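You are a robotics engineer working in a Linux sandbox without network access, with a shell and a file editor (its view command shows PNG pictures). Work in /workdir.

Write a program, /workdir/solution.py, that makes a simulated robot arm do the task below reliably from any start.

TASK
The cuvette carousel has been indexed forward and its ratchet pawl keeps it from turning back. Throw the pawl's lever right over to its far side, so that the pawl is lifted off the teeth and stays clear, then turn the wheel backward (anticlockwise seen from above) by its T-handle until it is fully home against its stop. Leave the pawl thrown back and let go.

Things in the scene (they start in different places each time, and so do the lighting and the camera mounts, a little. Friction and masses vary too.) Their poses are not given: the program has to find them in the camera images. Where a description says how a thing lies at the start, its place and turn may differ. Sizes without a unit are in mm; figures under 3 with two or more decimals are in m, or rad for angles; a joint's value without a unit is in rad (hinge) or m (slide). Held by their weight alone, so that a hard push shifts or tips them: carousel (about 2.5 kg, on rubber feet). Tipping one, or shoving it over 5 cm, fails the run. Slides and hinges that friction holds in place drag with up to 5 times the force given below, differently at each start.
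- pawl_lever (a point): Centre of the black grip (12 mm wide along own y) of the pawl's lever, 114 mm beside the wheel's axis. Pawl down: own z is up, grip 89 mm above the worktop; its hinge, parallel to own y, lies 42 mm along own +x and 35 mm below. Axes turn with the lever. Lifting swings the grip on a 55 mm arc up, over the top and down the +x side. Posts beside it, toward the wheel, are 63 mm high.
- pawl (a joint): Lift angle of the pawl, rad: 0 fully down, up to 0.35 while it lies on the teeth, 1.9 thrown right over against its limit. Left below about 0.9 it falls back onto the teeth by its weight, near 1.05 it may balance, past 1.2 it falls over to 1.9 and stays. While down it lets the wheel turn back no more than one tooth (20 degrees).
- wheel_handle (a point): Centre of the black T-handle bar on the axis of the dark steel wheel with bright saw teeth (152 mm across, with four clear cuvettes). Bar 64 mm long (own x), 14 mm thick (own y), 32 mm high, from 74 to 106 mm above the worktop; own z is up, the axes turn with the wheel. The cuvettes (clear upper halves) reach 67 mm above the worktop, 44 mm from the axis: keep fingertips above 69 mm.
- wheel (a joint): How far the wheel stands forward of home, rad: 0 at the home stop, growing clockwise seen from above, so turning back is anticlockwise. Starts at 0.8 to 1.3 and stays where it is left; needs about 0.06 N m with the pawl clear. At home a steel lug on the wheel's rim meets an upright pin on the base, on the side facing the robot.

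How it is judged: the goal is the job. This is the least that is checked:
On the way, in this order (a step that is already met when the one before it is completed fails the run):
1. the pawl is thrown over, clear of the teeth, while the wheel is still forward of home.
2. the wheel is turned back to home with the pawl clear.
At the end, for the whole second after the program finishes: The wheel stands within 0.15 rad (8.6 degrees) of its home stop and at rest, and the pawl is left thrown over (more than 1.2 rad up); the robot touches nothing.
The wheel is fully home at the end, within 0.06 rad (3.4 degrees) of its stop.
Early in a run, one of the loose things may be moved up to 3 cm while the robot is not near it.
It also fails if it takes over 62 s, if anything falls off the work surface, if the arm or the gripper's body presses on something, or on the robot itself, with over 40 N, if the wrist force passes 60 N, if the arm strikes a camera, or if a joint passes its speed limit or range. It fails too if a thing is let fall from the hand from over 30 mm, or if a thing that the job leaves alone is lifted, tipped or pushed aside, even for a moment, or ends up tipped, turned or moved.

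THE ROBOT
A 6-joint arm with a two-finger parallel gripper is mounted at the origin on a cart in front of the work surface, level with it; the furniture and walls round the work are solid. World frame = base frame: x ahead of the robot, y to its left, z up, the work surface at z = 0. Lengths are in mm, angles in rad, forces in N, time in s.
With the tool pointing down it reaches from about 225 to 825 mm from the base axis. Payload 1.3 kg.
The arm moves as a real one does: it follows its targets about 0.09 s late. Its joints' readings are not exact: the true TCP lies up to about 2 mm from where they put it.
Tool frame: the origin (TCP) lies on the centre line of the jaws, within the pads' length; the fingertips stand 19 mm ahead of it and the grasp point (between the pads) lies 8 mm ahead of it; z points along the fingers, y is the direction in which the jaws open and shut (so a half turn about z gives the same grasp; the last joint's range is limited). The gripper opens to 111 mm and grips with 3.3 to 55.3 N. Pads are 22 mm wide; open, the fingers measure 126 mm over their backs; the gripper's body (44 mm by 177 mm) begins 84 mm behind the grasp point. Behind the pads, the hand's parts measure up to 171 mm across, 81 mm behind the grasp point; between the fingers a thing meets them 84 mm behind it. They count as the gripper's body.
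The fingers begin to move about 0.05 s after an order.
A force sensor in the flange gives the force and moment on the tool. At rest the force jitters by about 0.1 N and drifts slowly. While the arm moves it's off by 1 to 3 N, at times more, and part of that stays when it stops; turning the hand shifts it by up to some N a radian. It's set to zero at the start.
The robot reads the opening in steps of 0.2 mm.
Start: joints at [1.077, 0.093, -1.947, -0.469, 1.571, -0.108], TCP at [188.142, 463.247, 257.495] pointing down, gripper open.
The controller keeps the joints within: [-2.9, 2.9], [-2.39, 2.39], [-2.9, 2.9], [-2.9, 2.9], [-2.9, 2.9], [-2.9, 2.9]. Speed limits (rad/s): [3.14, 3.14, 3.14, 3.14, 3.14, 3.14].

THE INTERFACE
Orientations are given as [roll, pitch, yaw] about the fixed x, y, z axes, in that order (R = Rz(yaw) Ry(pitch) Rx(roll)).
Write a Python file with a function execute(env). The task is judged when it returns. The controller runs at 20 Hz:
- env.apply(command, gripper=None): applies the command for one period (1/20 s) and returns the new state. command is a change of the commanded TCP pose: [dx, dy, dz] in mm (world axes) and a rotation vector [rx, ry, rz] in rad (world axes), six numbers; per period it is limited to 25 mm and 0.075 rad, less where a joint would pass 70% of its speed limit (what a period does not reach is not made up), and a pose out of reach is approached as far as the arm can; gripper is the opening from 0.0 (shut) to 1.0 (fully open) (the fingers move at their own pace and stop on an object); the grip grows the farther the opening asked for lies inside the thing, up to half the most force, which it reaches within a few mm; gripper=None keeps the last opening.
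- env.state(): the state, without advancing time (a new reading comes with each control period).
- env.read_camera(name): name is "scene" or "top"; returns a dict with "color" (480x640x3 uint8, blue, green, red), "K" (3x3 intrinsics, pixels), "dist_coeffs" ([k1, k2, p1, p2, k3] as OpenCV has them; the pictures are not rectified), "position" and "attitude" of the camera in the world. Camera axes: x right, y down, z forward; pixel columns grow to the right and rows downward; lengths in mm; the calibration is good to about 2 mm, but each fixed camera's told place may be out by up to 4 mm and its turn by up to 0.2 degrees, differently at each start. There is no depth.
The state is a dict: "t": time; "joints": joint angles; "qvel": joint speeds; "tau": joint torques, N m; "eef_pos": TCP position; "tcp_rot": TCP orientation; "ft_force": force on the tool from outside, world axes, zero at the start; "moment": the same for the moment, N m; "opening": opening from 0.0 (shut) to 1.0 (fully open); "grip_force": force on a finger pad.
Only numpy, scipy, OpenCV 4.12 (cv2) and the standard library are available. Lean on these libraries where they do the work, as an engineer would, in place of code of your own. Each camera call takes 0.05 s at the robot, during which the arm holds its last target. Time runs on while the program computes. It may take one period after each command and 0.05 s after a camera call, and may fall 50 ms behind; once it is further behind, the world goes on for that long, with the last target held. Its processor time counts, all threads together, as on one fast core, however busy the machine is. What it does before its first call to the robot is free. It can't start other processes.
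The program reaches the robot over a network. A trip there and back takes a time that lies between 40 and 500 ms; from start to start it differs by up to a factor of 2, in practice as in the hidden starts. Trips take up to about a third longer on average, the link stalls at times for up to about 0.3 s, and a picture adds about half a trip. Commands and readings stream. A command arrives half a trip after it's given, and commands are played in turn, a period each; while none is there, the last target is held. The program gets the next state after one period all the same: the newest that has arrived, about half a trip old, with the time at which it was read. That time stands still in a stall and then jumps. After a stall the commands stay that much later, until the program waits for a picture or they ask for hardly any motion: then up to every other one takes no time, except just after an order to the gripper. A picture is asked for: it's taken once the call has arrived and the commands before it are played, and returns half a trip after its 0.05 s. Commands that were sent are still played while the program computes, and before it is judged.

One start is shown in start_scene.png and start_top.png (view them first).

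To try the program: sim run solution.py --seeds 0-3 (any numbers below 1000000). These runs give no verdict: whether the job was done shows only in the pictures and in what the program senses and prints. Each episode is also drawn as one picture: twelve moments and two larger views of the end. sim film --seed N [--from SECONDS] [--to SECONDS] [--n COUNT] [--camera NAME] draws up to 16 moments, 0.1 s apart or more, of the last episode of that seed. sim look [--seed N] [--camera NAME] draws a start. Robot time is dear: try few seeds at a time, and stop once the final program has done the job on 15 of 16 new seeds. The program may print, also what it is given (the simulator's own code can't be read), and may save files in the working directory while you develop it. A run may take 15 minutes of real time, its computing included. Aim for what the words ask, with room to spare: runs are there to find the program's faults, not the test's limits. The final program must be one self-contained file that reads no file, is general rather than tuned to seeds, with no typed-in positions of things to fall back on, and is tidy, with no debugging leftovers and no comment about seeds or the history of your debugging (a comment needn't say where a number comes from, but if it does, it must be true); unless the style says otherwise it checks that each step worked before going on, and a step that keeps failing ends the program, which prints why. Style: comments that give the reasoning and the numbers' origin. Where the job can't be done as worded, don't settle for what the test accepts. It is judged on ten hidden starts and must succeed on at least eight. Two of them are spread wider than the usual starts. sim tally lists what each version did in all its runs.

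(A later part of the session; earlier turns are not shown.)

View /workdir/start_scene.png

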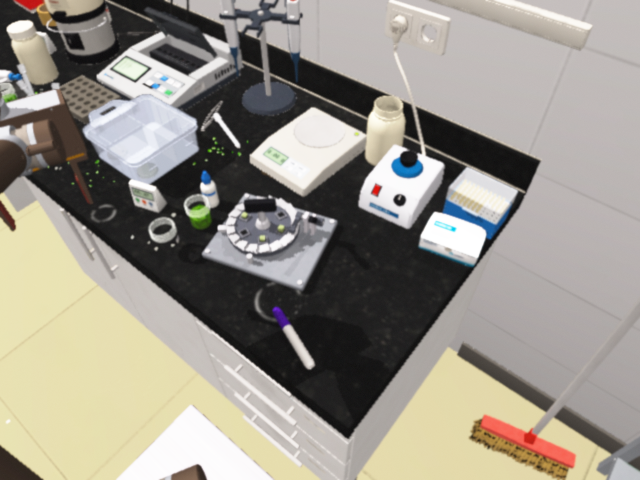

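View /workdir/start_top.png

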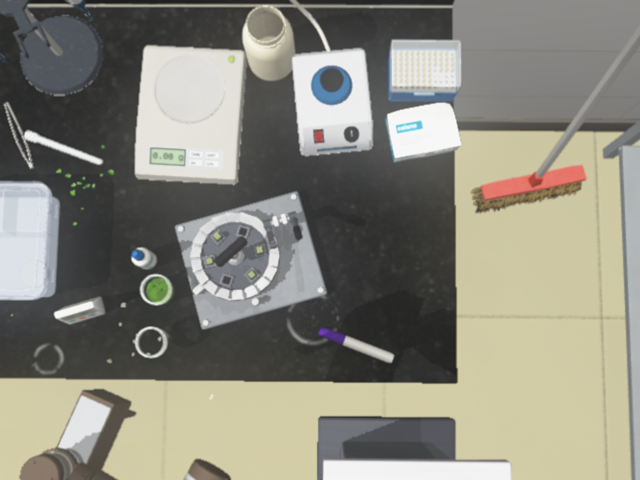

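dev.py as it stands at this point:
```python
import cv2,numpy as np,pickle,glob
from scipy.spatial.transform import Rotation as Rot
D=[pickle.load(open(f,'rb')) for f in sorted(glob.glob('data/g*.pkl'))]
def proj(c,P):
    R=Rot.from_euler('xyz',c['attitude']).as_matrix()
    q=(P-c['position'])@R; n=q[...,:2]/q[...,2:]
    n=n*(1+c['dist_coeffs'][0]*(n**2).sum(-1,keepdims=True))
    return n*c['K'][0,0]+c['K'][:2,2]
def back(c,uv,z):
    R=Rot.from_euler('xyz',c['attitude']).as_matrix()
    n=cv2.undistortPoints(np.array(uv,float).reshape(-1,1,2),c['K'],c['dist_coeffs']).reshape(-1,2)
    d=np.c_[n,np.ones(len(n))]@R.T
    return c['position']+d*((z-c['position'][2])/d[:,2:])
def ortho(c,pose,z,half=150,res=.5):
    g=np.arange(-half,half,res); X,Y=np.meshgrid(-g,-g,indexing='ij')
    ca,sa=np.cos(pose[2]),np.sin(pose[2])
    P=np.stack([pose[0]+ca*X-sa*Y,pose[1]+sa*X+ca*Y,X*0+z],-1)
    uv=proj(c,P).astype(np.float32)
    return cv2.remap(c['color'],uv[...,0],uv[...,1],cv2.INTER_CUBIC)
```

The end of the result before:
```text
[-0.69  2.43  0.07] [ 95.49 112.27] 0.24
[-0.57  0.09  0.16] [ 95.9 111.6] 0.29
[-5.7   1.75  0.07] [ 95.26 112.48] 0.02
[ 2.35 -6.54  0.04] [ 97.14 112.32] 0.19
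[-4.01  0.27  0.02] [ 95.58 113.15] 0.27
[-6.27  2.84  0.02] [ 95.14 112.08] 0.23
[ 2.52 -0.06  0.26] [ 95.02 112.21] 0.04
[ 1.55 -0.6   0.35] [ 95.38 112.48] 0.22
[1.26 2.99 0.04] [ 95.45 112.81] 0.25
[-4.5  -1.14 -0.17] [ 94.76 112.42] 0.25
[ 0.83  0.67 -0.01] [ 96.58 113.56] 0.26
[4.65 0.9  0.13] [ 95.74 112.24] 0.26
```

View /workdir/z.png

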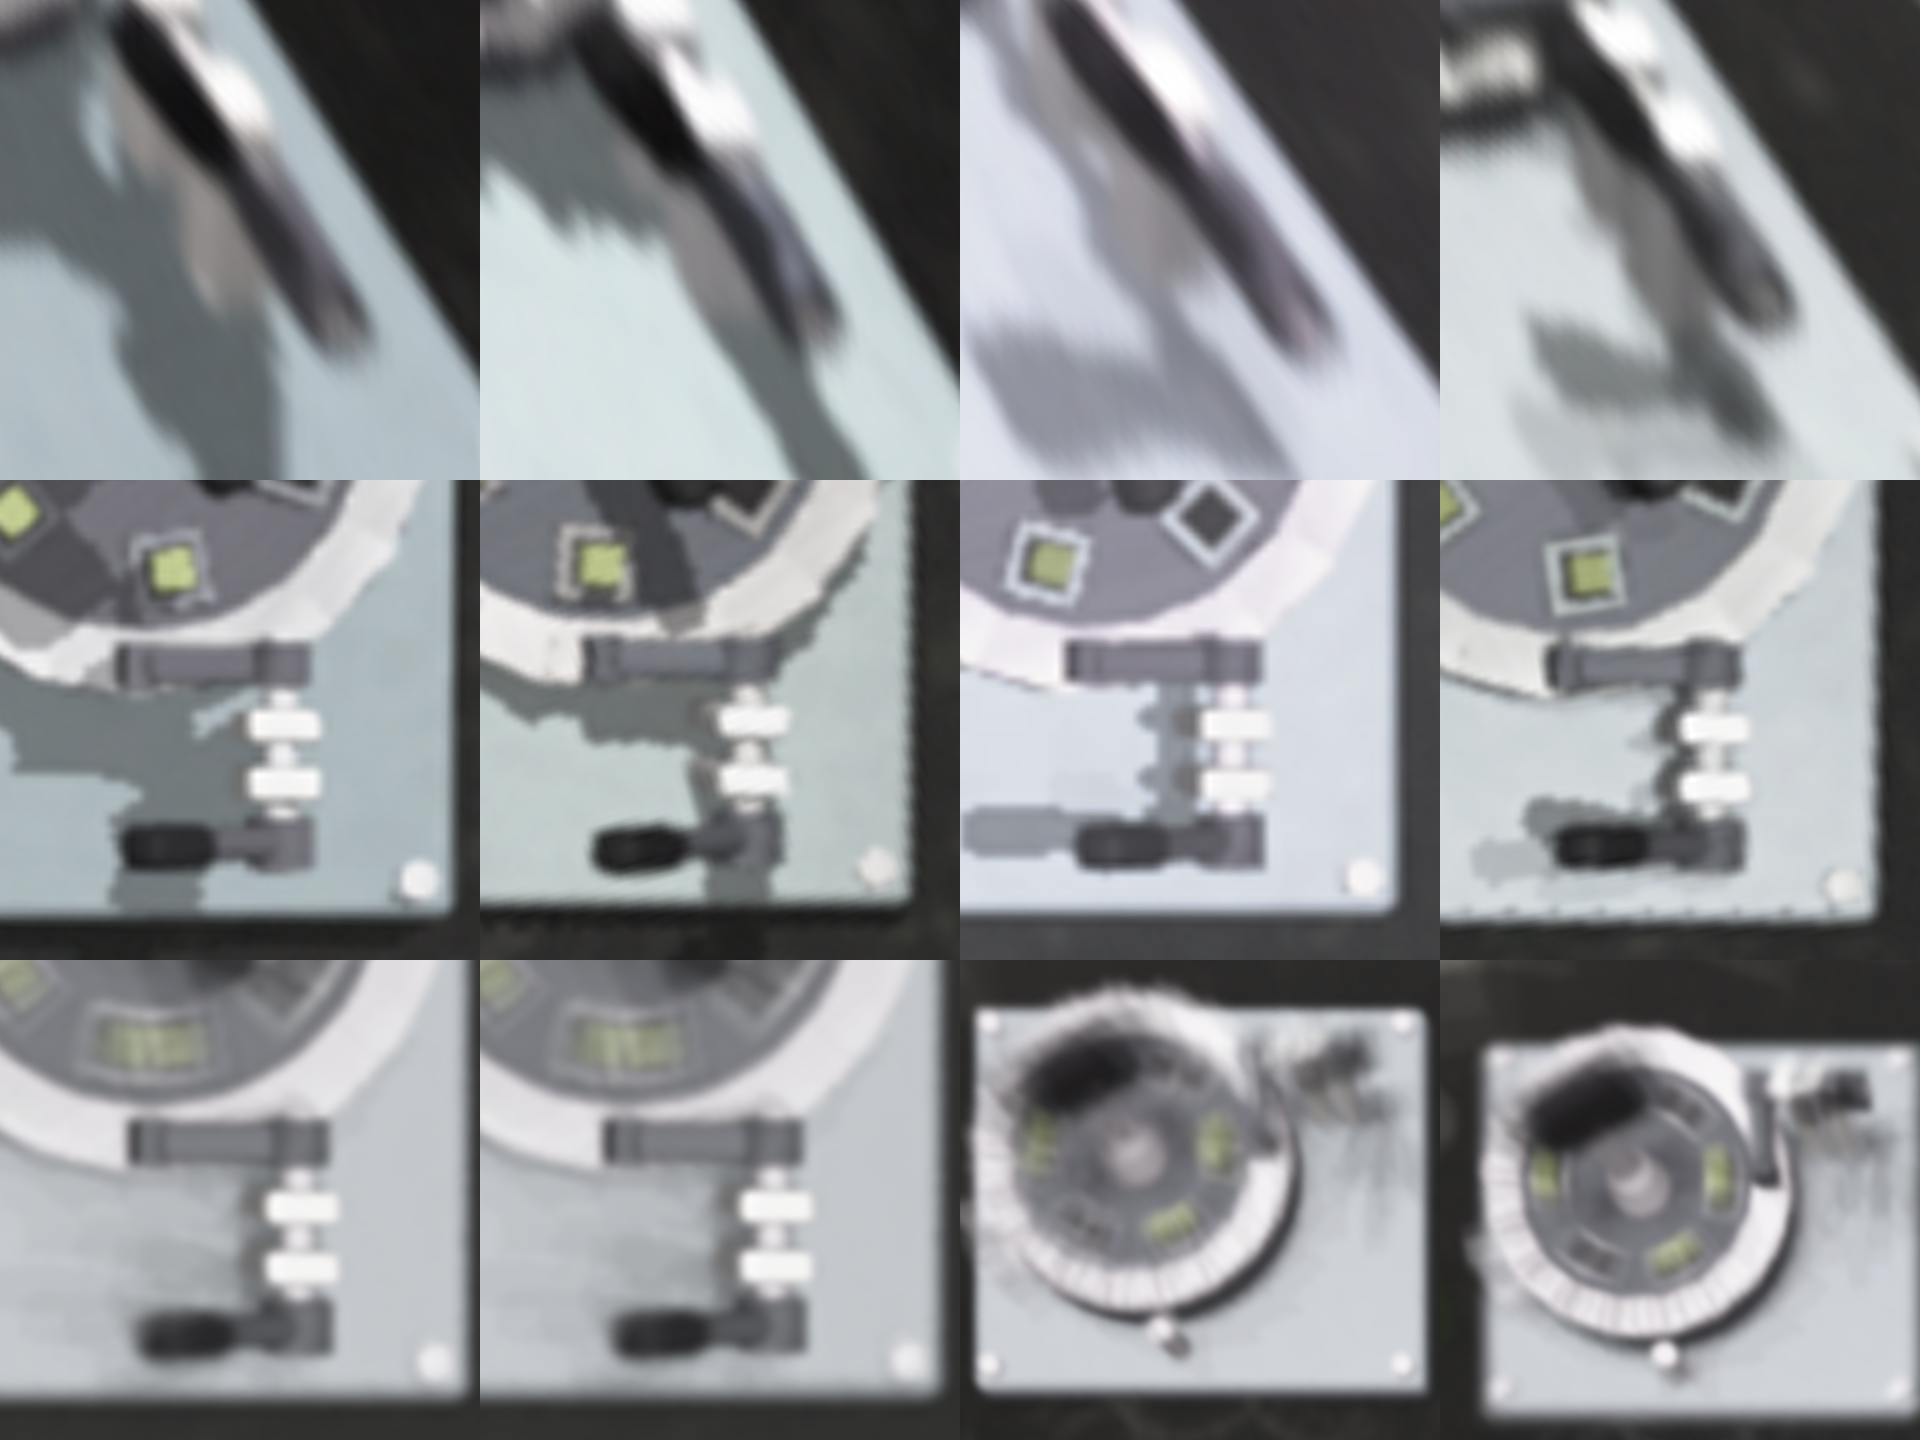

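```bash
cd /workdir; cat > part1.py <<'E'
"""Throw the carousel's pawl over, then turn the wheel back to its home stop.

Plan: find the base plate in both cameras (everything else is fixed to it), pinch the lever's
grip and carry it round its hinge, look whether it stayed over, grip the T-handle, turn it until
the stop is felt, let go and look whether the wheel is home. The cameras are only good to some
millimetres, so each grasp is centred by touch before the jaws tighten.

Lengths in mm, angles in rad. "Plate frame": origin under the plate's centre on the worktop,
x along the lever's throw, z up. A plate pose is (x, y, yaw) of that frame in the world.
"""
from dataclasses import dataclass

import cv2
import numpy as np
from scipy.ndimage import map_coordinates
from scipy.optimize import least_squares
from scipy.spatial.transform import Rotation

# Carousel, measured in rectified camera pictures (plate frame).
PLATE_HALF = np.array([94.7, 112.1])
PLATE_TOP = 15.0
AXIS = np.array([10.0, 22.0])
HINGE_X = 44.0
# Carousel, from the task's description.
HINGE = np.array([HINGE_X, AXIS[1] - 114.0, 89.0 - 35.0])
LEVER_RADIUS = np.hypot(42.0, 35.0)
LEVER_SLOPE = np.arctan2(35.0, 42.0)     # the lever's elevation with the pawl fully down
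LEVER_WIDTH = 12.0
LIFT_ON_TEETH, LIFT_STAYS, LIFT_LIMIT = 0.35, 1.2, 1.9
BAR_LENGTH, BAR_WIDTH, BAR_TOP = 64.0, 14.0, 106.0
RING_RADIUS = 76.0


class Failure(Exception):
    """A step that cannot be done; the text says why."""


# ---------------------------------------------------------------- vision

def turned(points, angle):
    """Points or vectors (..., 3) turned about the vertical."""
    return np.asarray(points, float) @ Rotation.from_euler("z", angle).as_matrix().T


def to_world(pose, points):
    return turned(points, pose[2]) + [pose[0], pose[1], 0.0]


class Picture:
    """A grey picture that is sampled at world points."""

    def __init__(self, shot):
        self.grey = cv2.cvtColor(shot["color"], cv2.COLOR_BGR2GRAY).astype(np.float32)
        self.K = np.asarray(shot["K"])
        self.k1 = shot["dist_coeffs"][0]     # the only distortion term these cameras have
        self.origin = np.asarray(shot["position"])
        self.axes = Rotation.from_euler("xyz", shot["attitude"]).as_matrix()

    def sample(self, points):
        # Projected here because cv2.projectPoints also builds Jacobians, slow for whole grids.
        local = (points - self.origin) @ self.axes
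        flat = local[..., :2] / local[..., 2:]
        flat = flat * (1 + self.k1 * (flat ** 2).sum(-1, keepdims=True))
        pixel = flat * np.diag(self.K)[:2] + self.K[:2, 2]
        return map_coordinates(self.grey, [pixel[..., 1], pixel[..., 0]], order=1)


def search_plate(picture):
    """Rough plate pose, by matching a sketch of the carousel on a plan view of the reach."""
    cell, half = 5.0, 33
    xs, ys = np.arange(100, 950, cell), np.arange(-400, 700, cell)
    plan = picture.sample(np.stack(np.meshgrid(xs, ys, [PLATE_TOP], indexing="ij"), -1)[:, :, 0])
    span = np.arange(-half, half + 1) * cell
    grid = np.stack(np.meshgrid(span, span, [0.0], indexing="ij"), -1)[:, :, 0]
    best = (-1.0, None)
    for yaw in np.radians(np.arange(-90, 91, 4)):     # the stop pin's side faces the robot
        xy = turned(grid, -yaw)[..., :2]
        outside = (np.abs(xy) - PLATE_HALF).max(-1)
        radius = np.linalg.norm(xy - AXIS, axis=-1)
        # Typical greys of handle, disc, teeth, plate and worktop; only their pattern counts.
        sketch = np.select([radius < 15, radius < 58, radius < RING_RADIUS, outside < 0],
                           [60, 110, 215, 180], 40).astype(np.float32)
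        score = cv2.matchTemplate(plan, sketch, cv2.TM_CCOEFF_NORMED,
                                  mask=(outside < 15).astype(np.float32))
        score[~(score <= 1.0)] = 0.0                  # featureless areas divide by zero
        _, peak, _, (col, row) = cv2.minMaxLoc(score)
        if peak > best[0]:
            best = (peak, np.array([xs[row + half], ys[col + half], yaw]))
    return best[1]


def plate_outline(count=30):
    """Points on the plate's four upper edges, and their outward normals."""
    along = np.linspace(-0.92, 0.92, count)[:, None]
    normals = np.array([[1.0, 0.0], [-1.0, 0.0], [0.0, 1.0], [0.0, -1.0]])
    xy = np.vstack([(n + along * n[::-1]) * PLATE_HALF for n in normals])
    return (np.c_[xy, np.full(len(xy), PLATE_TOP)],
            np.c_[np.repeat(normals, count, axis=0), np.zeros(len(xy))])


def find_edges(picture, points, normals, reach):
    """Offset along each normal of the steepest fall in brightness, and whether it is clear."""
    offsets = np.arange(-reach, reach + 0.01, 0.25)
    profile = picture.sample(points[:, None] + offsets[:, None] * normals[:, None])
    fall = profile[:, :-10] - profile[:, 10:]         # over 2.5 mm, about a pixel and a half
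    return offsets[5:-5][fall.argmax(1)], fall.max(1) > 20


def fit_plate(picture, pose):
    """Refine a plate pose on the plate's outline. Returns None if the outline is not there."""
    points, normals = plate_outline()
    for reach in (13.0, 6.0, 5.0):
        world_points, world_normals = to_world(pose, points), turned(normals, pose[2])
        offset, clear = find_edges(picture, world_points, world_normals, reach)
        seen = world_points + offset[:, None] * world_normals

        def misfit(p):
            return ((to_world(p, points) - seen) * turned(normals, p[2])).sum(1)

        # The robust loss discards edges of clutter, of the wheel and of the arm.
        pose = least_squares(lambda p: misfit(p) * clear, pose, loss="cauchy", f_scale=1.0,
                             x_scale=[1, 1, 0.01]).x
    support = (clear & (np.abs(misfit(pose)) < 2.0)).reshape(2, -1).mean(1)
    # Both directions must be held, each by the better part of one edge at least.
    return pose if support.min() > 0.3 else None


def box(*halves):
    """A grid of points, about 1.5 mm apart, in a box about the origin."""
    axes = [np.linspace(-h, h, int(h / 0.75) + 1) for h in halves]
    return np.stack(np.meshgrid(*axes), -1).reshape(-1, 3)


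def grip_centre(lift):
    """Centre of the lever's grip in the plate frame."""
    elevation = LEVER_SLOPE + lift
    return HINGE + LEVER_RADIUS * np.array([-np.cos(elevation), 0.0, np.sin(elevation)])


def pawl_lift(picture, pose):
    """The lift at which the black grip shows with the pawl on the teeth, or None if it is gone.

    Thrown over, the grip is seen against the black worktop, so only its absence can be told.
    """
    lifts = np.arange(-0.1, 0.7, 0.02)
    patch = box(9.0, 4.0, 0.0)
    grey = [picture.sample(to_world(pose, grip_centre(a) + patch)).mean() for a in lifts]
    darkest = int(np.argmin(grey))
    rim, normals = plate_outline()
    plate = np.median(picture.sample(to_world(pose, rim - 5.0 * normals)))
    print("   lift", lifts[darkest].round(2), (grey[darkest] / plate).round(2))  #DBG
    return float(np.clip(lifts[darkest], 0.0, LIFT_ON_TEETH)) if grey[darkest] < 0.42 * plate else None


def wheel_angle(picture, pose):
    """How far the wheel is forward of home: at home the bar lies along the plate's x."""
    centre = np.array([*AXIS, BAR_TOP - 4.0])

    def grey(points, angle):
        return picture.sample(to_world(pose, centre + turned(points, -angle)))

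    face = box(BAR_LENGTH / 2 - 3.0, BAR_WIDTH / 2 - 2.0, 0.0)
    angles = np.arange(-0.5, np.pi - 0.5, 0.03)
    angle = angles[np.argmin([grey(face, a).mean() for a in angles])]
    # Refine on the slope of the bar's long sides, which parallax shifts but does not turn.
    along = np.linspace(-25.0, 25.0, 26)
    side = np.repeat([1.0, -1.0], len(along))
    along = np.tile(along, 2)
    points = np.c_[along, side * BAR_WIDTH / 2, 0 * side]
    inward = np.c_[0 * side, -side, 0 * side]
    for _ in range(2):
        offset, _ = find_edges(picture, to_world(pose, centre + turned(points, -angle)),
                               turned(inward, pose[2] - angle), 6.0)
        angle -= least_squares(lambda p: p[0] * along + p[1] + p[2] * side + offset * side,
                               np.zeros(3), loss="cauchy", f_scale=0.5, x_scale=[0.03, 1, 1]).x[0]
    return float(angle)
E
cat > t1.py <<'E'
from part1 import *
from dev import D,proj
import time
np.set_printoptions(suppress=True,precision=3,linewidth=150)
for d in D:
    t=time.time();T,S=Picture(d['top']),Picture(d['scene'])
    p0=search_plate(T);p=fit_plate(T,p0);q=fit_plate(S,p)
    a=wheel_angle(T,p);l=pawl_lift(T,p);t=time.time()-t
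    X=box(58,58,0)+[10,22,0];r=np.hypot(X[:,0]-10,X[:,1]-22);X=X[(r>32)&(r<56)];X[:,2]=52
    uv=proj(d['top'],to_world(p,X));im=d['top']['color'].astype(float);gr=map_coordinates(im[...,1]-im[...,0],[uv[:,1],uv[:,0]],order=1)
    w=np.clip(gr-15,0,None);ph=np.arctan2(X[:,1]-22,X[:,0]-10)
    print(p,q-p,round(a,3),round(wheel_angle(Picture(d['top2']),p)-a,3),l,round(t,2),round(np.angle((w*np.exp(6j*(ph+a))).sum()*-1)/6,3))
E
python3 t1.py
```

```text
   lift 0.22 0.24
[461.527 164.321   0.036] [-0.513  2.462  0.001] 0.84 -0.001 0.22000000000000006 0.28 -0.008
   lift 0.22 0.24
[406.221 229.236   0.018] [ 0.145 -0.073  0.003] 0.873 -0.001 0.22000000000000006 0.27 0.001
   lift 0.2 0.24
[523.634 142.13    0.317] [-5.745  1.739  0.003] 1.158 0.0 0.20000000000000004 0.27 -0.001
   lift 0.18 0.27
[425.047 271.236   0.487] [ 3.81 -5.88  0.  ] 0.948 0.0 0.18000000000000002 0.26 -0.008
   lift 0.24 0.22
[499.317 234.438   0.075] [-4.32  -0.123  0.002] 1.201 -0.001 0.24000000000000007 0.28 -0.003
   lift 0.18 0.23
[514.703  96.272  -0.301] [-6.316  2.776  0.002] 1.103 -0.001 0.18000000000000002 0.27 0.005
   lift 0.22 0.25
[514.82  154.378   0.175] [ 2.393 -0.11   0.005] 1.239 0.0 0.22000000000000006 0.27 0.004
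   lift 0.18 0.23
[477.73  207.715   0.253] [ 1.294 -0.691  0.008] 0.975 -0.001 0.18000000000000002 0.26 -0.001
   lift 0.2 0.34
[494.985 195.628   0.02 ] [1.059 2.869 0.003] 1.289 0.0 0.20000000000000004 0.27 -0.003
   lift 0.2 0.22
[514.377 230.663  -0.162] [-4.587 -1.33  -0.004] 0.945 0.002 0.20000000000000004 0.26 -0.005
   lift 0.14 0.33
[490.335 190.799   0.009] [-0.298 -0.081 -0.001] 1.069 -0.001 0.14000000000000004 0.27 0.012
   lift 0.24 0.22
[484.446 315.011   0.315] [3.889 0.654 0.001] 1.241 -0.0 0.24000000000000007 0.26 0.01
```

```bash
cd /workdir; cat part1.py > ex.py; cat >> ex.py <<'E'
import pickle
def execute(env):
    L=[];pics=[]
    s=env.state();st={'p':s['eef_pos'].copy(),'R':Rotation.from_euler('xyz',s['tcp_rot']),'g':1.0}
    def ap(d):
        s=env.apply(d,st['g']);L.append((dict(s),st['p'].copy(),st['R'].as_euler('xyz'),st['g']));return s
    def hold(n):
        for _ in range(n): ap(np.zeros(6))
    def move(p,yaw,T):
        R=Rotation.from_euler('xyz',[np.pi,0,yaw]);dp=np.array(p)-st['p'];dr=(R*st['R'].inv()).as_rotvec()
        u=np.linspace(0,1,int(T*20)+1);u=np.diff(u**3*(10-15*u+6*u*u))
        for k in u:
            st['p']+=k*dp;st['R']=Rotation.from_rotvec(k*dr)*st['R'];ap(np.r_[k*dp,k*dr])
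    def look(): pics.append({n:env.read_camera(n) for n in('top','scene')})
    hold(20);look();T=Picture(pics[0]['top']);p=fit_plate(T,search_plate(T));a=wheel_angle(T,p)
    g=to_world(p,grip_centre(.2));st['g']=.3
    move([260,g[1]+100,230],p[2],2.5);hold(20);look()
    move([g[0],g[1],160],p[2],2);hold(20);look()
    move([g[0],g[1],135],p[2],1);hold(20)
    for k in range(4):
        move(st['p']+[0,1,0],p[2],.1);hold(8)
    for k in range(50): st['g']=.3-k*.004;hold(1)
    h=to_world(p,[*AXIS,140]);move(h,p[2]-a,2);hold(20);look()
    move(h,p[2],2.5);hold(20)
    pickle.dump((L,pics,p),open('/workdir/ex.pkl','wb'))
E
sim run ex.py --seeds 0; cat > pl.py <<'E'
import pickle,numpy as np,cv2
np.set_printoptions(suppress=True,precision=2,linewidth=200)
L,pics,p=pickle.load(open('ex.pkl','rb'))
for s,p,r,g in L[::4]:
    e=(s['tcp_rot']-r+np.pi)%(2*np.pi)-np.pi
    print('%.2f'%s['t'],p.round(0),s['eef_pos']-p,e*57.3,s['ft_force'],s['moment'],'%.1f %.1f %.1f'%(g*111,s['opening']*111,s['grip_force']),abs(s['qvel']).max().round(3))
cv2.imwrite('z.png',np.vstack([np.hstack([q[n]['color'] for q in pics[1:]]) for n in('top','scene')]))
E
python3 pl.py
```

View /workdir/z.png

```text
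seed 0: ran (24.63 s, 0.23 s of it while the program computed)
  peaks (forces smoothed over 0.04 s; joint_speed as a share of its limit): {'wrist_N': 1.81, 'joint_speed': 0.43}
seed 0 drawn, picture: /workdir/pics/film_13_0.png
1 run
0.00 [186. 460. 247.] [0. 0. 0.] [0. 0. 0.] [0. 0. 0.] [-0. -0.  0.] 111.0 111.0 0.0 0.065
0.17 [186. 460. 247.] [0.11 0.39 0.68] [-0.   -0.12  0.01] [-0.21  0.51  1.55] [0.02 0.   0.01] 111.0 111.0 0.0 0.015
0.37 [186. 460. 247.] [-0.37 -0.44 -0.96] [0.04 0.16 0.01] [-0.76  0.15 -1.26] [-0.02  0.04  0.01] 111.0 111.0 0.0 0.043
0.57 [186. 460. 247.] [-0.08 -0.09 -0.21] [0.01 0.03 0.  ] [-0.49  0.61 -1.38] [-0.01  0.02  0.01] 111.0 111.0 0.0 0.041
0.78 [186. 460. 247.] [-0.1  -0.02 -0.11] [0.01 0.02 0.01] [-0.64  0.43 -0.13] [0.02 0.02 0.  ] 111.0 111.0 0.0 0.037
1.80 [186. 460. 247.] [-0.18 -0.23 -0.51] [0.01 0.09 0.01] [ 0.05  0.26 -1.12] [-0.01 -0.02 -0.01] 33.3 111.0 0.0 0.012
2.02 [187. 458. 247.] [-0.76  1.72 -0.17] [0.02 0.06 0.55] [-0.06  0.52 -0.69] [0.02 0.   0.  ] 33.3 109.2 0.0 0.009
2.22 [190. 450. 247.] [-3.2   9.49  1.13] [ 0.03 -0.04  2.62] [-0.72  0.09 -1.62] [-0.01  0.02  0.02] 33.3 80.8 0.0 0.051
2.38 [195. 435. 245.] [-7.02 24.39  9.15] [ 0.14 -1.05  6.02] [-0.48  0.03 -1.07] [-0.01 -0.    0.01] 33.3 54.4 0.0 0.122
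2.62 [203. 412. 244.] [-9.81 32.83 12.02] [-0.01 -1.28  8.61] [ 0.45 -0.14 -0.65] [0.   0.01 0.01] 33.3 33.6 0.0 0.29
2.83 [212. 384. 241.] [-11.66  40.92  13.11] [-0.09 -1.25 11.08] [ 0.84  0.22 -0.16] [-0.03 -0.02  0.  ] 33.3 33.3 0.0 0.372
3.02 [223. 352. 239.] [-14.11  48.07  13.88] [-0.05 -1.21 13.13] [ 1.13 -1.82  0.41] [-0.03 -0.04 -0.02] 33.3 33.3 0.0 0.475
3.23 [234. 320. 236.] [-13.92  47.78  14.08] [-0.11 -1.22 13.06] [ 2.62 -2.03  0.19] [-0.06 -0.06 -0.01] 33.3 33.3 0.0 0.495
3.42 [244. 291. 234.] [-12.68  44.3   13.97] [-0.16 -1.27 12.04] [ 3.04 -2.07 -0.06] [-0.07 -0.1  -0.03] 33.3 33.3 0.0 0.457
3.62 [252. 268. 232.] [-10.17  36.94  13.49] [-0.18 -1.35  9.88] [ 3.71 -3.16 -1.38] [-0.13 -0.11 -0.03] 33.3 33.3 0.0 0.379
3.83 [257. 253. 231.] [-6.76 26.97 12.76] [-0.18 -1.44  6.94] [ 5.02 -3.69 -0.24] [-0.15 -0.13 -0.05] 33.3 33.3 0.0 0.286
4.03 [259. 245. 230.] [-2.77 16.19 11.52] [-0.2  -1.51  3.77] [ 4.59 -3.34 -0.3 ] [-0.14 -0.15 -0.06] 33.3 33.3 0.0 0.199
4.22 [260. 243. 230.] [ 0.52  7.34 10.55] [-0.2  -1.55  1.18] [ 5.39 -4.92 -0.14] [-0.17 -0.15 -0.07] 33.3 33.3 0.0 0.099
4.42 [260. 243. 230.] [ 1.77  3.76 10.17] [-0.2  -1.56  0.12] [ 4.64 -4.23 -0.71] [-0.17 -0.12 -0.06] 33.3 33.3 0.0 0.016
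4.62 [260. 243. 230.] [ 1.85  3.42 10.1 ] [-0.2  -1.56  0.01] [ 4.58 -4.67 -0.55] [-0.18 -0.14 -0.05] 33.3 33.3 0.0 0.002
4.83 [260. 243. 230.] [ 1.85  3.41 10.1 ] [-0.21 -1.57  0.01] [ 4.55 -4.41 -0.61] [-0.17 -0.16 -0.07] 33.3 33.3 0.0 0.002
5.02 [260. 243. 230.] [ 1.85  3.41 10.1 ] [-0.21 -1.57  0.01] [ 4.55 -4.58 -0.41] [-0.16 -0.14 -0.05] 33.3 33.3 0.0 0.002
5.22 [260. 243. 230.] [ 1.85  3.42 10.1 ] [-0.21 -1.57  0.01] [ 4.66 -4.41 -0.63] [-0.18 -0.12 -0.05] 33.3 33.3 0.0 0.001
6.06 [261. 243. 230.] [ 0.89  3.79 10.36] [-0.21 -1.57  0.01] [ 4.73 -4.52 -0.45] [-0.16 -0.11 -0.06] 33.3 33.3 0.0 0.002
6.26 [270. 239. 227.] [-8.4   7.52 13.02] [-0.18 -1.59 -0.  ] [ 4.38 -4.39 -0.64] [-0.17 -0.12 -0.06] 33.3 33.3 0.0 0.021
6.42 [294. 230. 221.] [-28.6   15.51  20.04] [ 0.   -1.83  0.11] [ 3.65 -3.83 -0.14] [-0.11 -0.09 -0.07] 33.3 33.3 0.0 0.111
6.65 [330. 216. 211.] [-47.36  20.31  20.71] [-0.38 -1.36  0.08] [ 4.82 -4.82 -0.85] [-0.18 -0.09 -0.07] 33.3 33.3 0.0 0.302
6.86 [376. 198. 198.] [-59.21  25.19  23.79] [-0.38 -1.31  0.03] [ 4.65 -4.6   0.57] [-0.13 -0.12 -0.06] 33.3 33.3 0.0 0.409
7.06 [423. 180. 185.] [-63.62  27.01  25.05] [-0.37 -1.28  0.01] [ 4.25 -4.5   0.28] [-0.15 -0.1  -0.06] 33.3 33.3 0.0 0.518
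7.23 [465. 163. 174.] [-64.09  27.2   25.16] [-0.36 -1.25 -0.02] [ 4.9  -3.43 -0.67] [-0.16 -0.14 -0.07] 33.3 33.3 0.0 0.538
7.46 [496. 151. 166.] [-44.23  19.24  19.57] [-0.35 -1.22 -0.05] [ 4.67 -3.63 -0.1 ] [-0.17 -0.15 -0.06] 33.3 33.3 0.0 0.455
7.65 [512. 145. 161.] [-26.14  10.06  14.62] [-0.34 -1.2  -0.34] [ 4.56 -5.08 -0.42] [-0.17 -0.16 -0.06] 33.3 33.3 0.0 0.322
7.83 [516. 143. 160.] [-8.81  3.54 11.12] [-0.22 -1.33 -0.4 ] [ 5.16 -4.39  0.05] [-0.18 -0.16 -0.06] 33.3 33.3 0.0 0.185
8.03 [516. 143. 160.] [0.67 1.54 9.83] [-0.51 -1.52 -0.11] [ 4.76 -4.91 -0.38] [-0.18 -0.16 -0.05] 33.3 33.3 0.0 0.045
8.26 [516. 143. 160.] [ 1.66  3.51 10.02] [-0.03 -1.53 -0.04] [ 5.19 -4.86 -0.05] [-0.17 -0.13 -0.07] 33.3 33.3 0.0 0.033
8.46 [516. 143. 160.] [ 1.81  3.4  10.1 ] [-0.06 -1.55 -0.03] [ 4.74 -4.67  0.01] [-0.18 -0.14 -0.04] 33.3 33.3 0.0 0.01
8.63 [516. 143. 160.] [ 1.9   3.14 10.1 ] [-0.14 -1.56 -0.03] [ 4.8  -4.86 -0.48] [-0.18 -0.12 -0.06] 33.3 33.3 0.0 0.005
8.86 [516. 143. 160.] [ 1.95  2.99 10.09] [-0.18 -1.56 -0.03] [ 4.79 -4.79 -0.36] [-0.17 -0.12 -0.06] 33.3 33.3 0.0 0.002
9.67 [516. 143. 159.] [ 1.77  3.65 10.76] [-0.18 -1.56  0.04] [ 4.37 -5.17 -0.41] [-0.18 -0.13 -0.05] 33.3 33.3 0.0 0.002
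9.86 [516. 143. 154.] [ 1.84  3.69 16.01] [-0.18 -1.59  0.04] [ 4.13 -5.13 -0.45] [-0.19 -0.1  -0.07] 33.3 33.3 0.0 0.019
10.06 [516. 143. 145.] [ 3.89  3.98 23.25] [-0.17 -1.86  0.04] [ 5.11 -4.1   0.11] [-0.17 -0.13 -0.04] 33.3 33.3 0.0 0.095
10.26 [516. 143. 138.] [ 3.57  3.93 23.18] [-0.18 -1.78  0.04] [ 4.34 -4.69 -0.33] [-0.19 -0.14 -0.07] 33.3 33.3 0.0 0.14
10.47 [516. 143. 135.] [ 2.28  3.65 15.43] [-0.2  -1.61  0.04] [ 5.37 -4.52 -0.06] [-0.18 -0.15 -0.05] 33.3 33.3 0.0 0.112
10.65 [516. 143. 135.] [ 1.92  3.62 10.94] [-0.2  -1.57  0.04] [ 5.33 -4.78  0.26] [-0.16 -0.16 -0.07] 33.3 33.3 0.0 0.041
10.88 [516. 143. 135.] [ 1.92  3.6  10.26] [-0.2  -1.59  0.04] [ 5.13 -4.63  0.33] [-0.15 -0.14 -0.06] 33.3 33.3 0.0 0.002
11.07 [516. 143. 135.] [ 1.85  3.56 10.19] [-0.22 -1.58  0.04] [ 4.8  -4.52 -0.09] [-0.17 -0.13 -0.05] 33.3 33.3 0.0 0.003
11.28 [516. 143. 135.] [ 1.83  3.54 10.16] [-0.22 -1.58  0.04] [ 4.62 -4.67 -0.12] [-0.18 -0.15 -0.06] 33.3 33.3 0.0 0.002
11.47 [516. 143. 135.] [ 1.81  3.56 10.16] [-0.21 -1.58  0.04] [ 4.94 -4.68 -0.32] [-0.17 -0.13 -0.06] 33.3 33.3 0.0 0.001
11.65 [516. 144. 135.] [ 1.81  2.55 10.15] [-0.22 -1.58  0.04] [ 4.87 -4.43  0.05] [-0.18 -0.14 -0.08] 33.3 33.3 0.0 0.002
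11.88 [516. 144. 135.] [ 1.81  2.55 10.16] [-0.21 -1.58  0.01] [ 4.85 -4.8  -0.22] [-0.17 -0.14 -0.07] 33.3 33.3 0.0 0.001
12.07 [516. 145. 135.] [1.82 2.14 9.92] [-0.22 -1.56 -0.03] [ 5.34 -4.37 -0.1 ] [-0.17 -0.18 -0.06] 33.3 33.3 0.0 0.01
12.27 [516. 145. 135.] [1.51 2.24 9.5 ] [-0.22 -1.51  0.02] [ 4.73 -4.99 -0.22] [-0.16 -0.14 -0.06] 33.3 33.3 0.0 0.007
12.47 [516. 145. 135.] [1.19 3.48 9.4 ] [-0.22 -1.5   0.05] [ 4.89 -4.34 -0.  ] [-0.16 -0.14 -0.06] 33.3 33.3 0.0 0.002
12.68 [516. 146. 135.] [1.16 2.46 9.35] [-0.22 -1.49  0.04] [ 5.01 -4.64 -0.3 ] [-0.17 -0.13 -0.06] 33.3 33.3 0.0 0.004
12.88 [516. 146. 135.] [1.08 2.84 9.39] [-0.22 -1.5   0.01] [ 4.93 -4.52 -0.04] [-0.18 -0.12 -0.05] 33.3 33.3 0.0 0.016
13.05 [516. 147. 135.] [0.94 2.8  9.38] [-0.21 -1.5   0.03] [ 5.19 -5.   -0.1 ] [-0.17 -0.17 -0.07] 33.3 33.3 0.0 0.002
13.26 [516. 147. 135.] [1.37 2.37 9.79] [-0.21 -1.54  0.02] [ 5.1  -5.04 -0.29] [-0.18 -0.12 -0.06] 33.3 33.3 0.0 0.014
13.47 [516. 147. 135.] [ 1.73  3.53 10.37] [-0.2  -1.6   0.04] [ 4.48 -4.47 -0.45] [-0.18 -0.12 -0.05] 33.3 33.3 0.0 0.01
13.68 [516. 147. 135.] [1.78 3.54 9.91] [-0.21 -1.55  0.03] [ 4.69 -4.83 -0.28] [-0.19 -0.12 -0.04] 32.4 33.3 0.0 0.002
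13.88 [516. 147. 135.] [1.75 3.53 9.81] [-0.21 -1.54  0.03] [ 4.72 -4.83 -0.2 ] [-0.18 -0.14 -0.07] 30.6 32.9 0.0 0.003
14.04 [516. 147. 135.] [1.75 3.52 9.81] [-0.21 -1.54  0.03] [ 4.7  -4.58 -0.35] [-0.19 -0.13 -0.05] 28.9 31.5 0.0 0.002
14.27 [516. 147. 135.] [1.76 3.53 9.82] [-0.21 -1.54  0.03] [ 4.32 -5.03 -0.13] [-0.18 -0.13 -0.06] 27.1 29.5 0.0 0.002
14.47 [516. 147. 135.] [1.69 3.52 9.77] [-0.21 -1.52  0.03] [ 4.8  -4.89 -0.16] [-0.18 -0.13 -0.05] 25.3 27.7 0.0 0.006
14.67 [516. 147. 135.] [1.64 3.51 9.71] [-0.21 -1.51  0.03] [ 4.75 -5.04 -0.23] [-0.19 -0.15 -0.05] 23.5 26.0 0.0 0.002
14.88 [516. 147. 135.] [1.67 3.52 9.76] [-0.21 -1.52  0.03] [ 4.8  -4.85 -0.37] [-0.18 -0.14 -0.06] 21.8 24.0 0.0 0.001
15.05 [516. 147. 135.] [1.65 3.52 9.73] [-0.21 -1.51  0.03] [ 4.85 -5.   -0.18] [-0.16 -0.13 -0.05] 20.0 22.6 0.0 0.001
15.28 [516. 147. 135.] [1.66 3.52 9.75] [-0.21 -1.51  0.03] [ 4.85 -5.03 -0.31] [-0.2  -0.12 -0.06] 18.2 20.6 0.0 0.003
15.45 [516. 147. 135.] [1.66 3.51 9.74] [-0.21 -1.51  0.03] [ 4.87 -4.74 -0.28] [-0.19 -0.12 -0.05] 16.4 19.0 0.0 0.002
15.67 [516. 147. 135.] [1.65 3.52 9.74] [-0.21 -1.51  0.03] [ 4.69 -4.98 -0.51] [-0.18 -0.13 -0.06] 14.7 17.2 0.0 0.001
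15.87 [516. 147. 135.] [1.66 3.51 9.74] [-0.21 -1.51  0.03] [ 4.67 -4.72 -0.33] [-0.18 -0.14 -0.05] 12.9 15.4 0.0 0.002
16.07 [516. 147. 135.] [1.65 3.5  9.73] [-0.21 -1.51  0.04] [ 4.6  -4.82 -0.18] [-0.18 -0.13 -0.07] 11.5 13.4 0.0 0.002
16.26 [516. 149. 135.] [1.79 1.75 9.66] [-0.21 -1.51  1.14] [ 4.87 -4.63 -0.36] [-0.19 -0.15 -0.07] 11.5 11.8 0.0 0.002
16.40 [515. 156. 135.] [ 2.31 -5.15  9.35] [-0.21 -1.51  5.3 ] [ 4.37 -5.02 -0.45] [-0.18 -0.12 -0.06] 11.5 11.6 0.0 0.064
16.68 [514. 169. 136.] [  3.29 -13.53   9.35] [-0.31 -1.58 10.06] [ 4.86 -5.15 -0.05] [-0.21 -0.15 -0.07] 11.5 11.6 0.0 0.494
16.85 [513. 187. 137.] [  3.99 -22.41   8.89] [-0.31 -1.58 15.65] [ 5.31 -6.1   0.27] [-0.21 -0.14 -0.07] 11.5 11.6 0.0 0.84
17.07 [511. 207. 138.] [  4.16 -24.73   8.74] [-0.29 -1.6  17.1 ] [ 5.76 -7.64  0.38] [-0.25 -0.15 -0.08] 11.5 11.6 0.0 1.198
17.27 [510. 227. 139.] [  4.04 -24.83   8.66] [-0.18 -1.52 17.27] [ 5.03 -8.93 -0.04] [-0.31 -0.15 -0.11] 11.5 11.6 0.0 1.341
17.48 [509. 243. 139.] [  3.6  -19.56   8.86] [-0.19 -1.51 13.98] [ 4.95 -9.25 -1.32] [-0.35 -0.12 -0.11] 11.5 11.6 0.0 1.223
17.68 [508. 253. 140.] [  2.95 -12.     9.16] [-0.2  -1.51  9.37] [  2.97 -10.27  -0.5 ] [-0.38 -0.1  -0.11] 11.5 11.6 0.0 0.958
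17.84 [508. 257. 140.] [ 2.07 -4.64  9.43] [-0.21 -1.51  5.31] [  3.29 -11.07  -0.26] [-0.4  -0.09 -0.11] 11.5 11.6 0.0 0.652
18.06 [508. 257. 140.] [0.21 5.   9.73] [-0.22 -1.51  1.16] [  2.8  -11.78  -0.39] [-0.39 -0.09 -0.13] 11.5 11.6 0.0 0.214
18.23 [508. 257. 140.] [0.54 5.75 9.93] [-0.22 -1.56  0.2 ] [  2.09 -12.57  -0.55] [-0.4  -0.06 -0.12] 11.5 11.6 0.0 0.03
18.38 [508. 257. 140.] [1.25 4.47 9.98] [-0.22 -1.57  0.02] [  2.33 -11.99  -0.24] [-0.42 -0.05 -0.12] 11.5 11.6 0.0 0.007
18.68 [508. 257. 140.] [1.6  3.8  9.98] [-0.22 -1.56 -0.01] [  2.56 -11.85  -0.35] [-0.42 -0.07 -0.11] 11.5 11.6 0.0 0.006
18.88 [508. 257. 140.] [1.79 3.43 9.98] [-0.22 -1.56 -0.01] [  2.27 -11.99  -0.61] [-0.41 -0.06 -0.13] 11.5 11.6 0.0 0.003
19.69 [508. 257. 140.] [1.83 3.34 9.98] [-0.22 -1.56  0.01] [  2.73 -12.02  -0.47] [-0.4  -0.07 -0.11] 11.5 11.6 0.0 0.001
19.87 [508. 257. 140.] [1.83 3.34 9.98] [-0.22 -1.56 -0.58] [  2.59 -12.27  -0.34] [-0.39 -0.07 -0.12] 11.5 11.6 0.0 0.002
20.08 [508. 257. 140.] [1.83 3.35 9.98] [-0.23 -1.56 -2.7 ] [  2.38 -11.57  -0.57] [-0.39 -0.07 -0.11] 11.5 11.6 0.0 0.071
20.29 [508. 257. 140.] [1.83 3.34 9.98] [-0.28 -1.55 -5.7 ] [  2.72 -11.73  -0.41] [-0.4  -0.07 -0.11] 11.5 11.6 0.0 0.235
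20.48 [508. 257. 140.] [ 2.09  3.45 10.19] [-0.3  -1.55 -9.26] [  3.17 -11.4   -0.45] [-0.38 -0.09 -0.12] 11.5 11.6 0.0 0.45
20.69 [508. 257. 140.] [ 3.16  3.89 11.1 ] [ -0.17  -1.59 -11.7 ] [  4.09 -10.75  -0.47] [-0.37 -0.09 -0.1 ] 11.5 11.6 0.0 0.663
20.89 [508. 257. 140.] [ 4.42  4.41 12.16] [ -0.05  -1.7  -13.28] [  4.07 -10.65  -0.76] [-0.35 -0.12 -0.1 ] 11.5 11.6 0.0 0.82
21.07 [508. 257. 140.] [ 4.75  4.79 12.35] [ -0.06  -1.76 -14.76] [ 4.73 -9.53 -0.19] [-0.31 -0.12 -0.12] 11.5 11.6 0.0 0.898
21.28 [508. 257. 140.] [ 4.86  4.54 12.07] [ -0.13  -1.77 -12.84] [ 4.88 -6.73 -0.22] [-0.26 -0.14 -0.1 ] 11.5 11.6 0.0 0.815
21.49 [508. 257. 140.] [ 4.88  4.48 11.82] [ -0.18  -1.77 -10.31] [ 4.6  -6.57 -0.65] [-0.22 -0.15 -0.09] 11.5 11.6 0.0 0.788
21.65 [508. 257. 140.] [ 4.87  4.46 11.66] [-0.21 -1.76 -8.62] [ 5.07 -5.15 -0.3 ] [-0.22 -0.13 -0.07] 11.5 11.6 0.0 0.658
21.88 [508. 257. 140.] [ 4.87  4.45 11.49] [-0.24 -1.74 -3.93] [ 4.99 -5.36  0.44] [-0.19 -0.15 -0.06] 11.5 11.6 0.0 0.409
22.08 [508. 257. 140.] [ 4.42  4.35 10.99] [-0.24 -1.71 -1.18] [ 5.16 -4.88  0.3 ] [-0.15 -0.15 -0.06] 11.5 11.6 0.0 0.181
22.15 [508. 257. 140.] [ 3.55  4.05 10.07] [-0.26 -1.59 -0.6 ] [ 4.78 -4.5  -0.67] [-0.18 -0.13 -0.05] 11.5 11.6 0.0 0.126
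22.46 [508. 257. 140.] [1.98 3.47 8.45] [-0.27 -1.41  0.07] [ 5.22 -4.04 -0.25] [-0.16 -0.15 -0.05] 11.5 11.6 0.0 0.006
22.68 [508. 257. 140.] [1.82 3.41 9.28] [-0.24 -1.48  0.06] [ 5.22 -4.63 -0.47] [-0.16 -0.14 -0.06] 11.5 11.6 0.0 0.009
22.88 [508. 257. 140.] [1.88 3.43 9.98] [-0.22 -1.55  0.06] [ 5.17 -4.28 -0.63] [-0.16 -0.13 -0.05] 11.5 11.6 0.0 0.011
23.09 [508. 257. 140.] [ 1.96  3.54 10.24] [-0.19 -1.59  0.06] [ 5.33 -4.69 -0.42] [-0.17 -0.15 -0.06] 11.5 11.6 0.0 0.002
```

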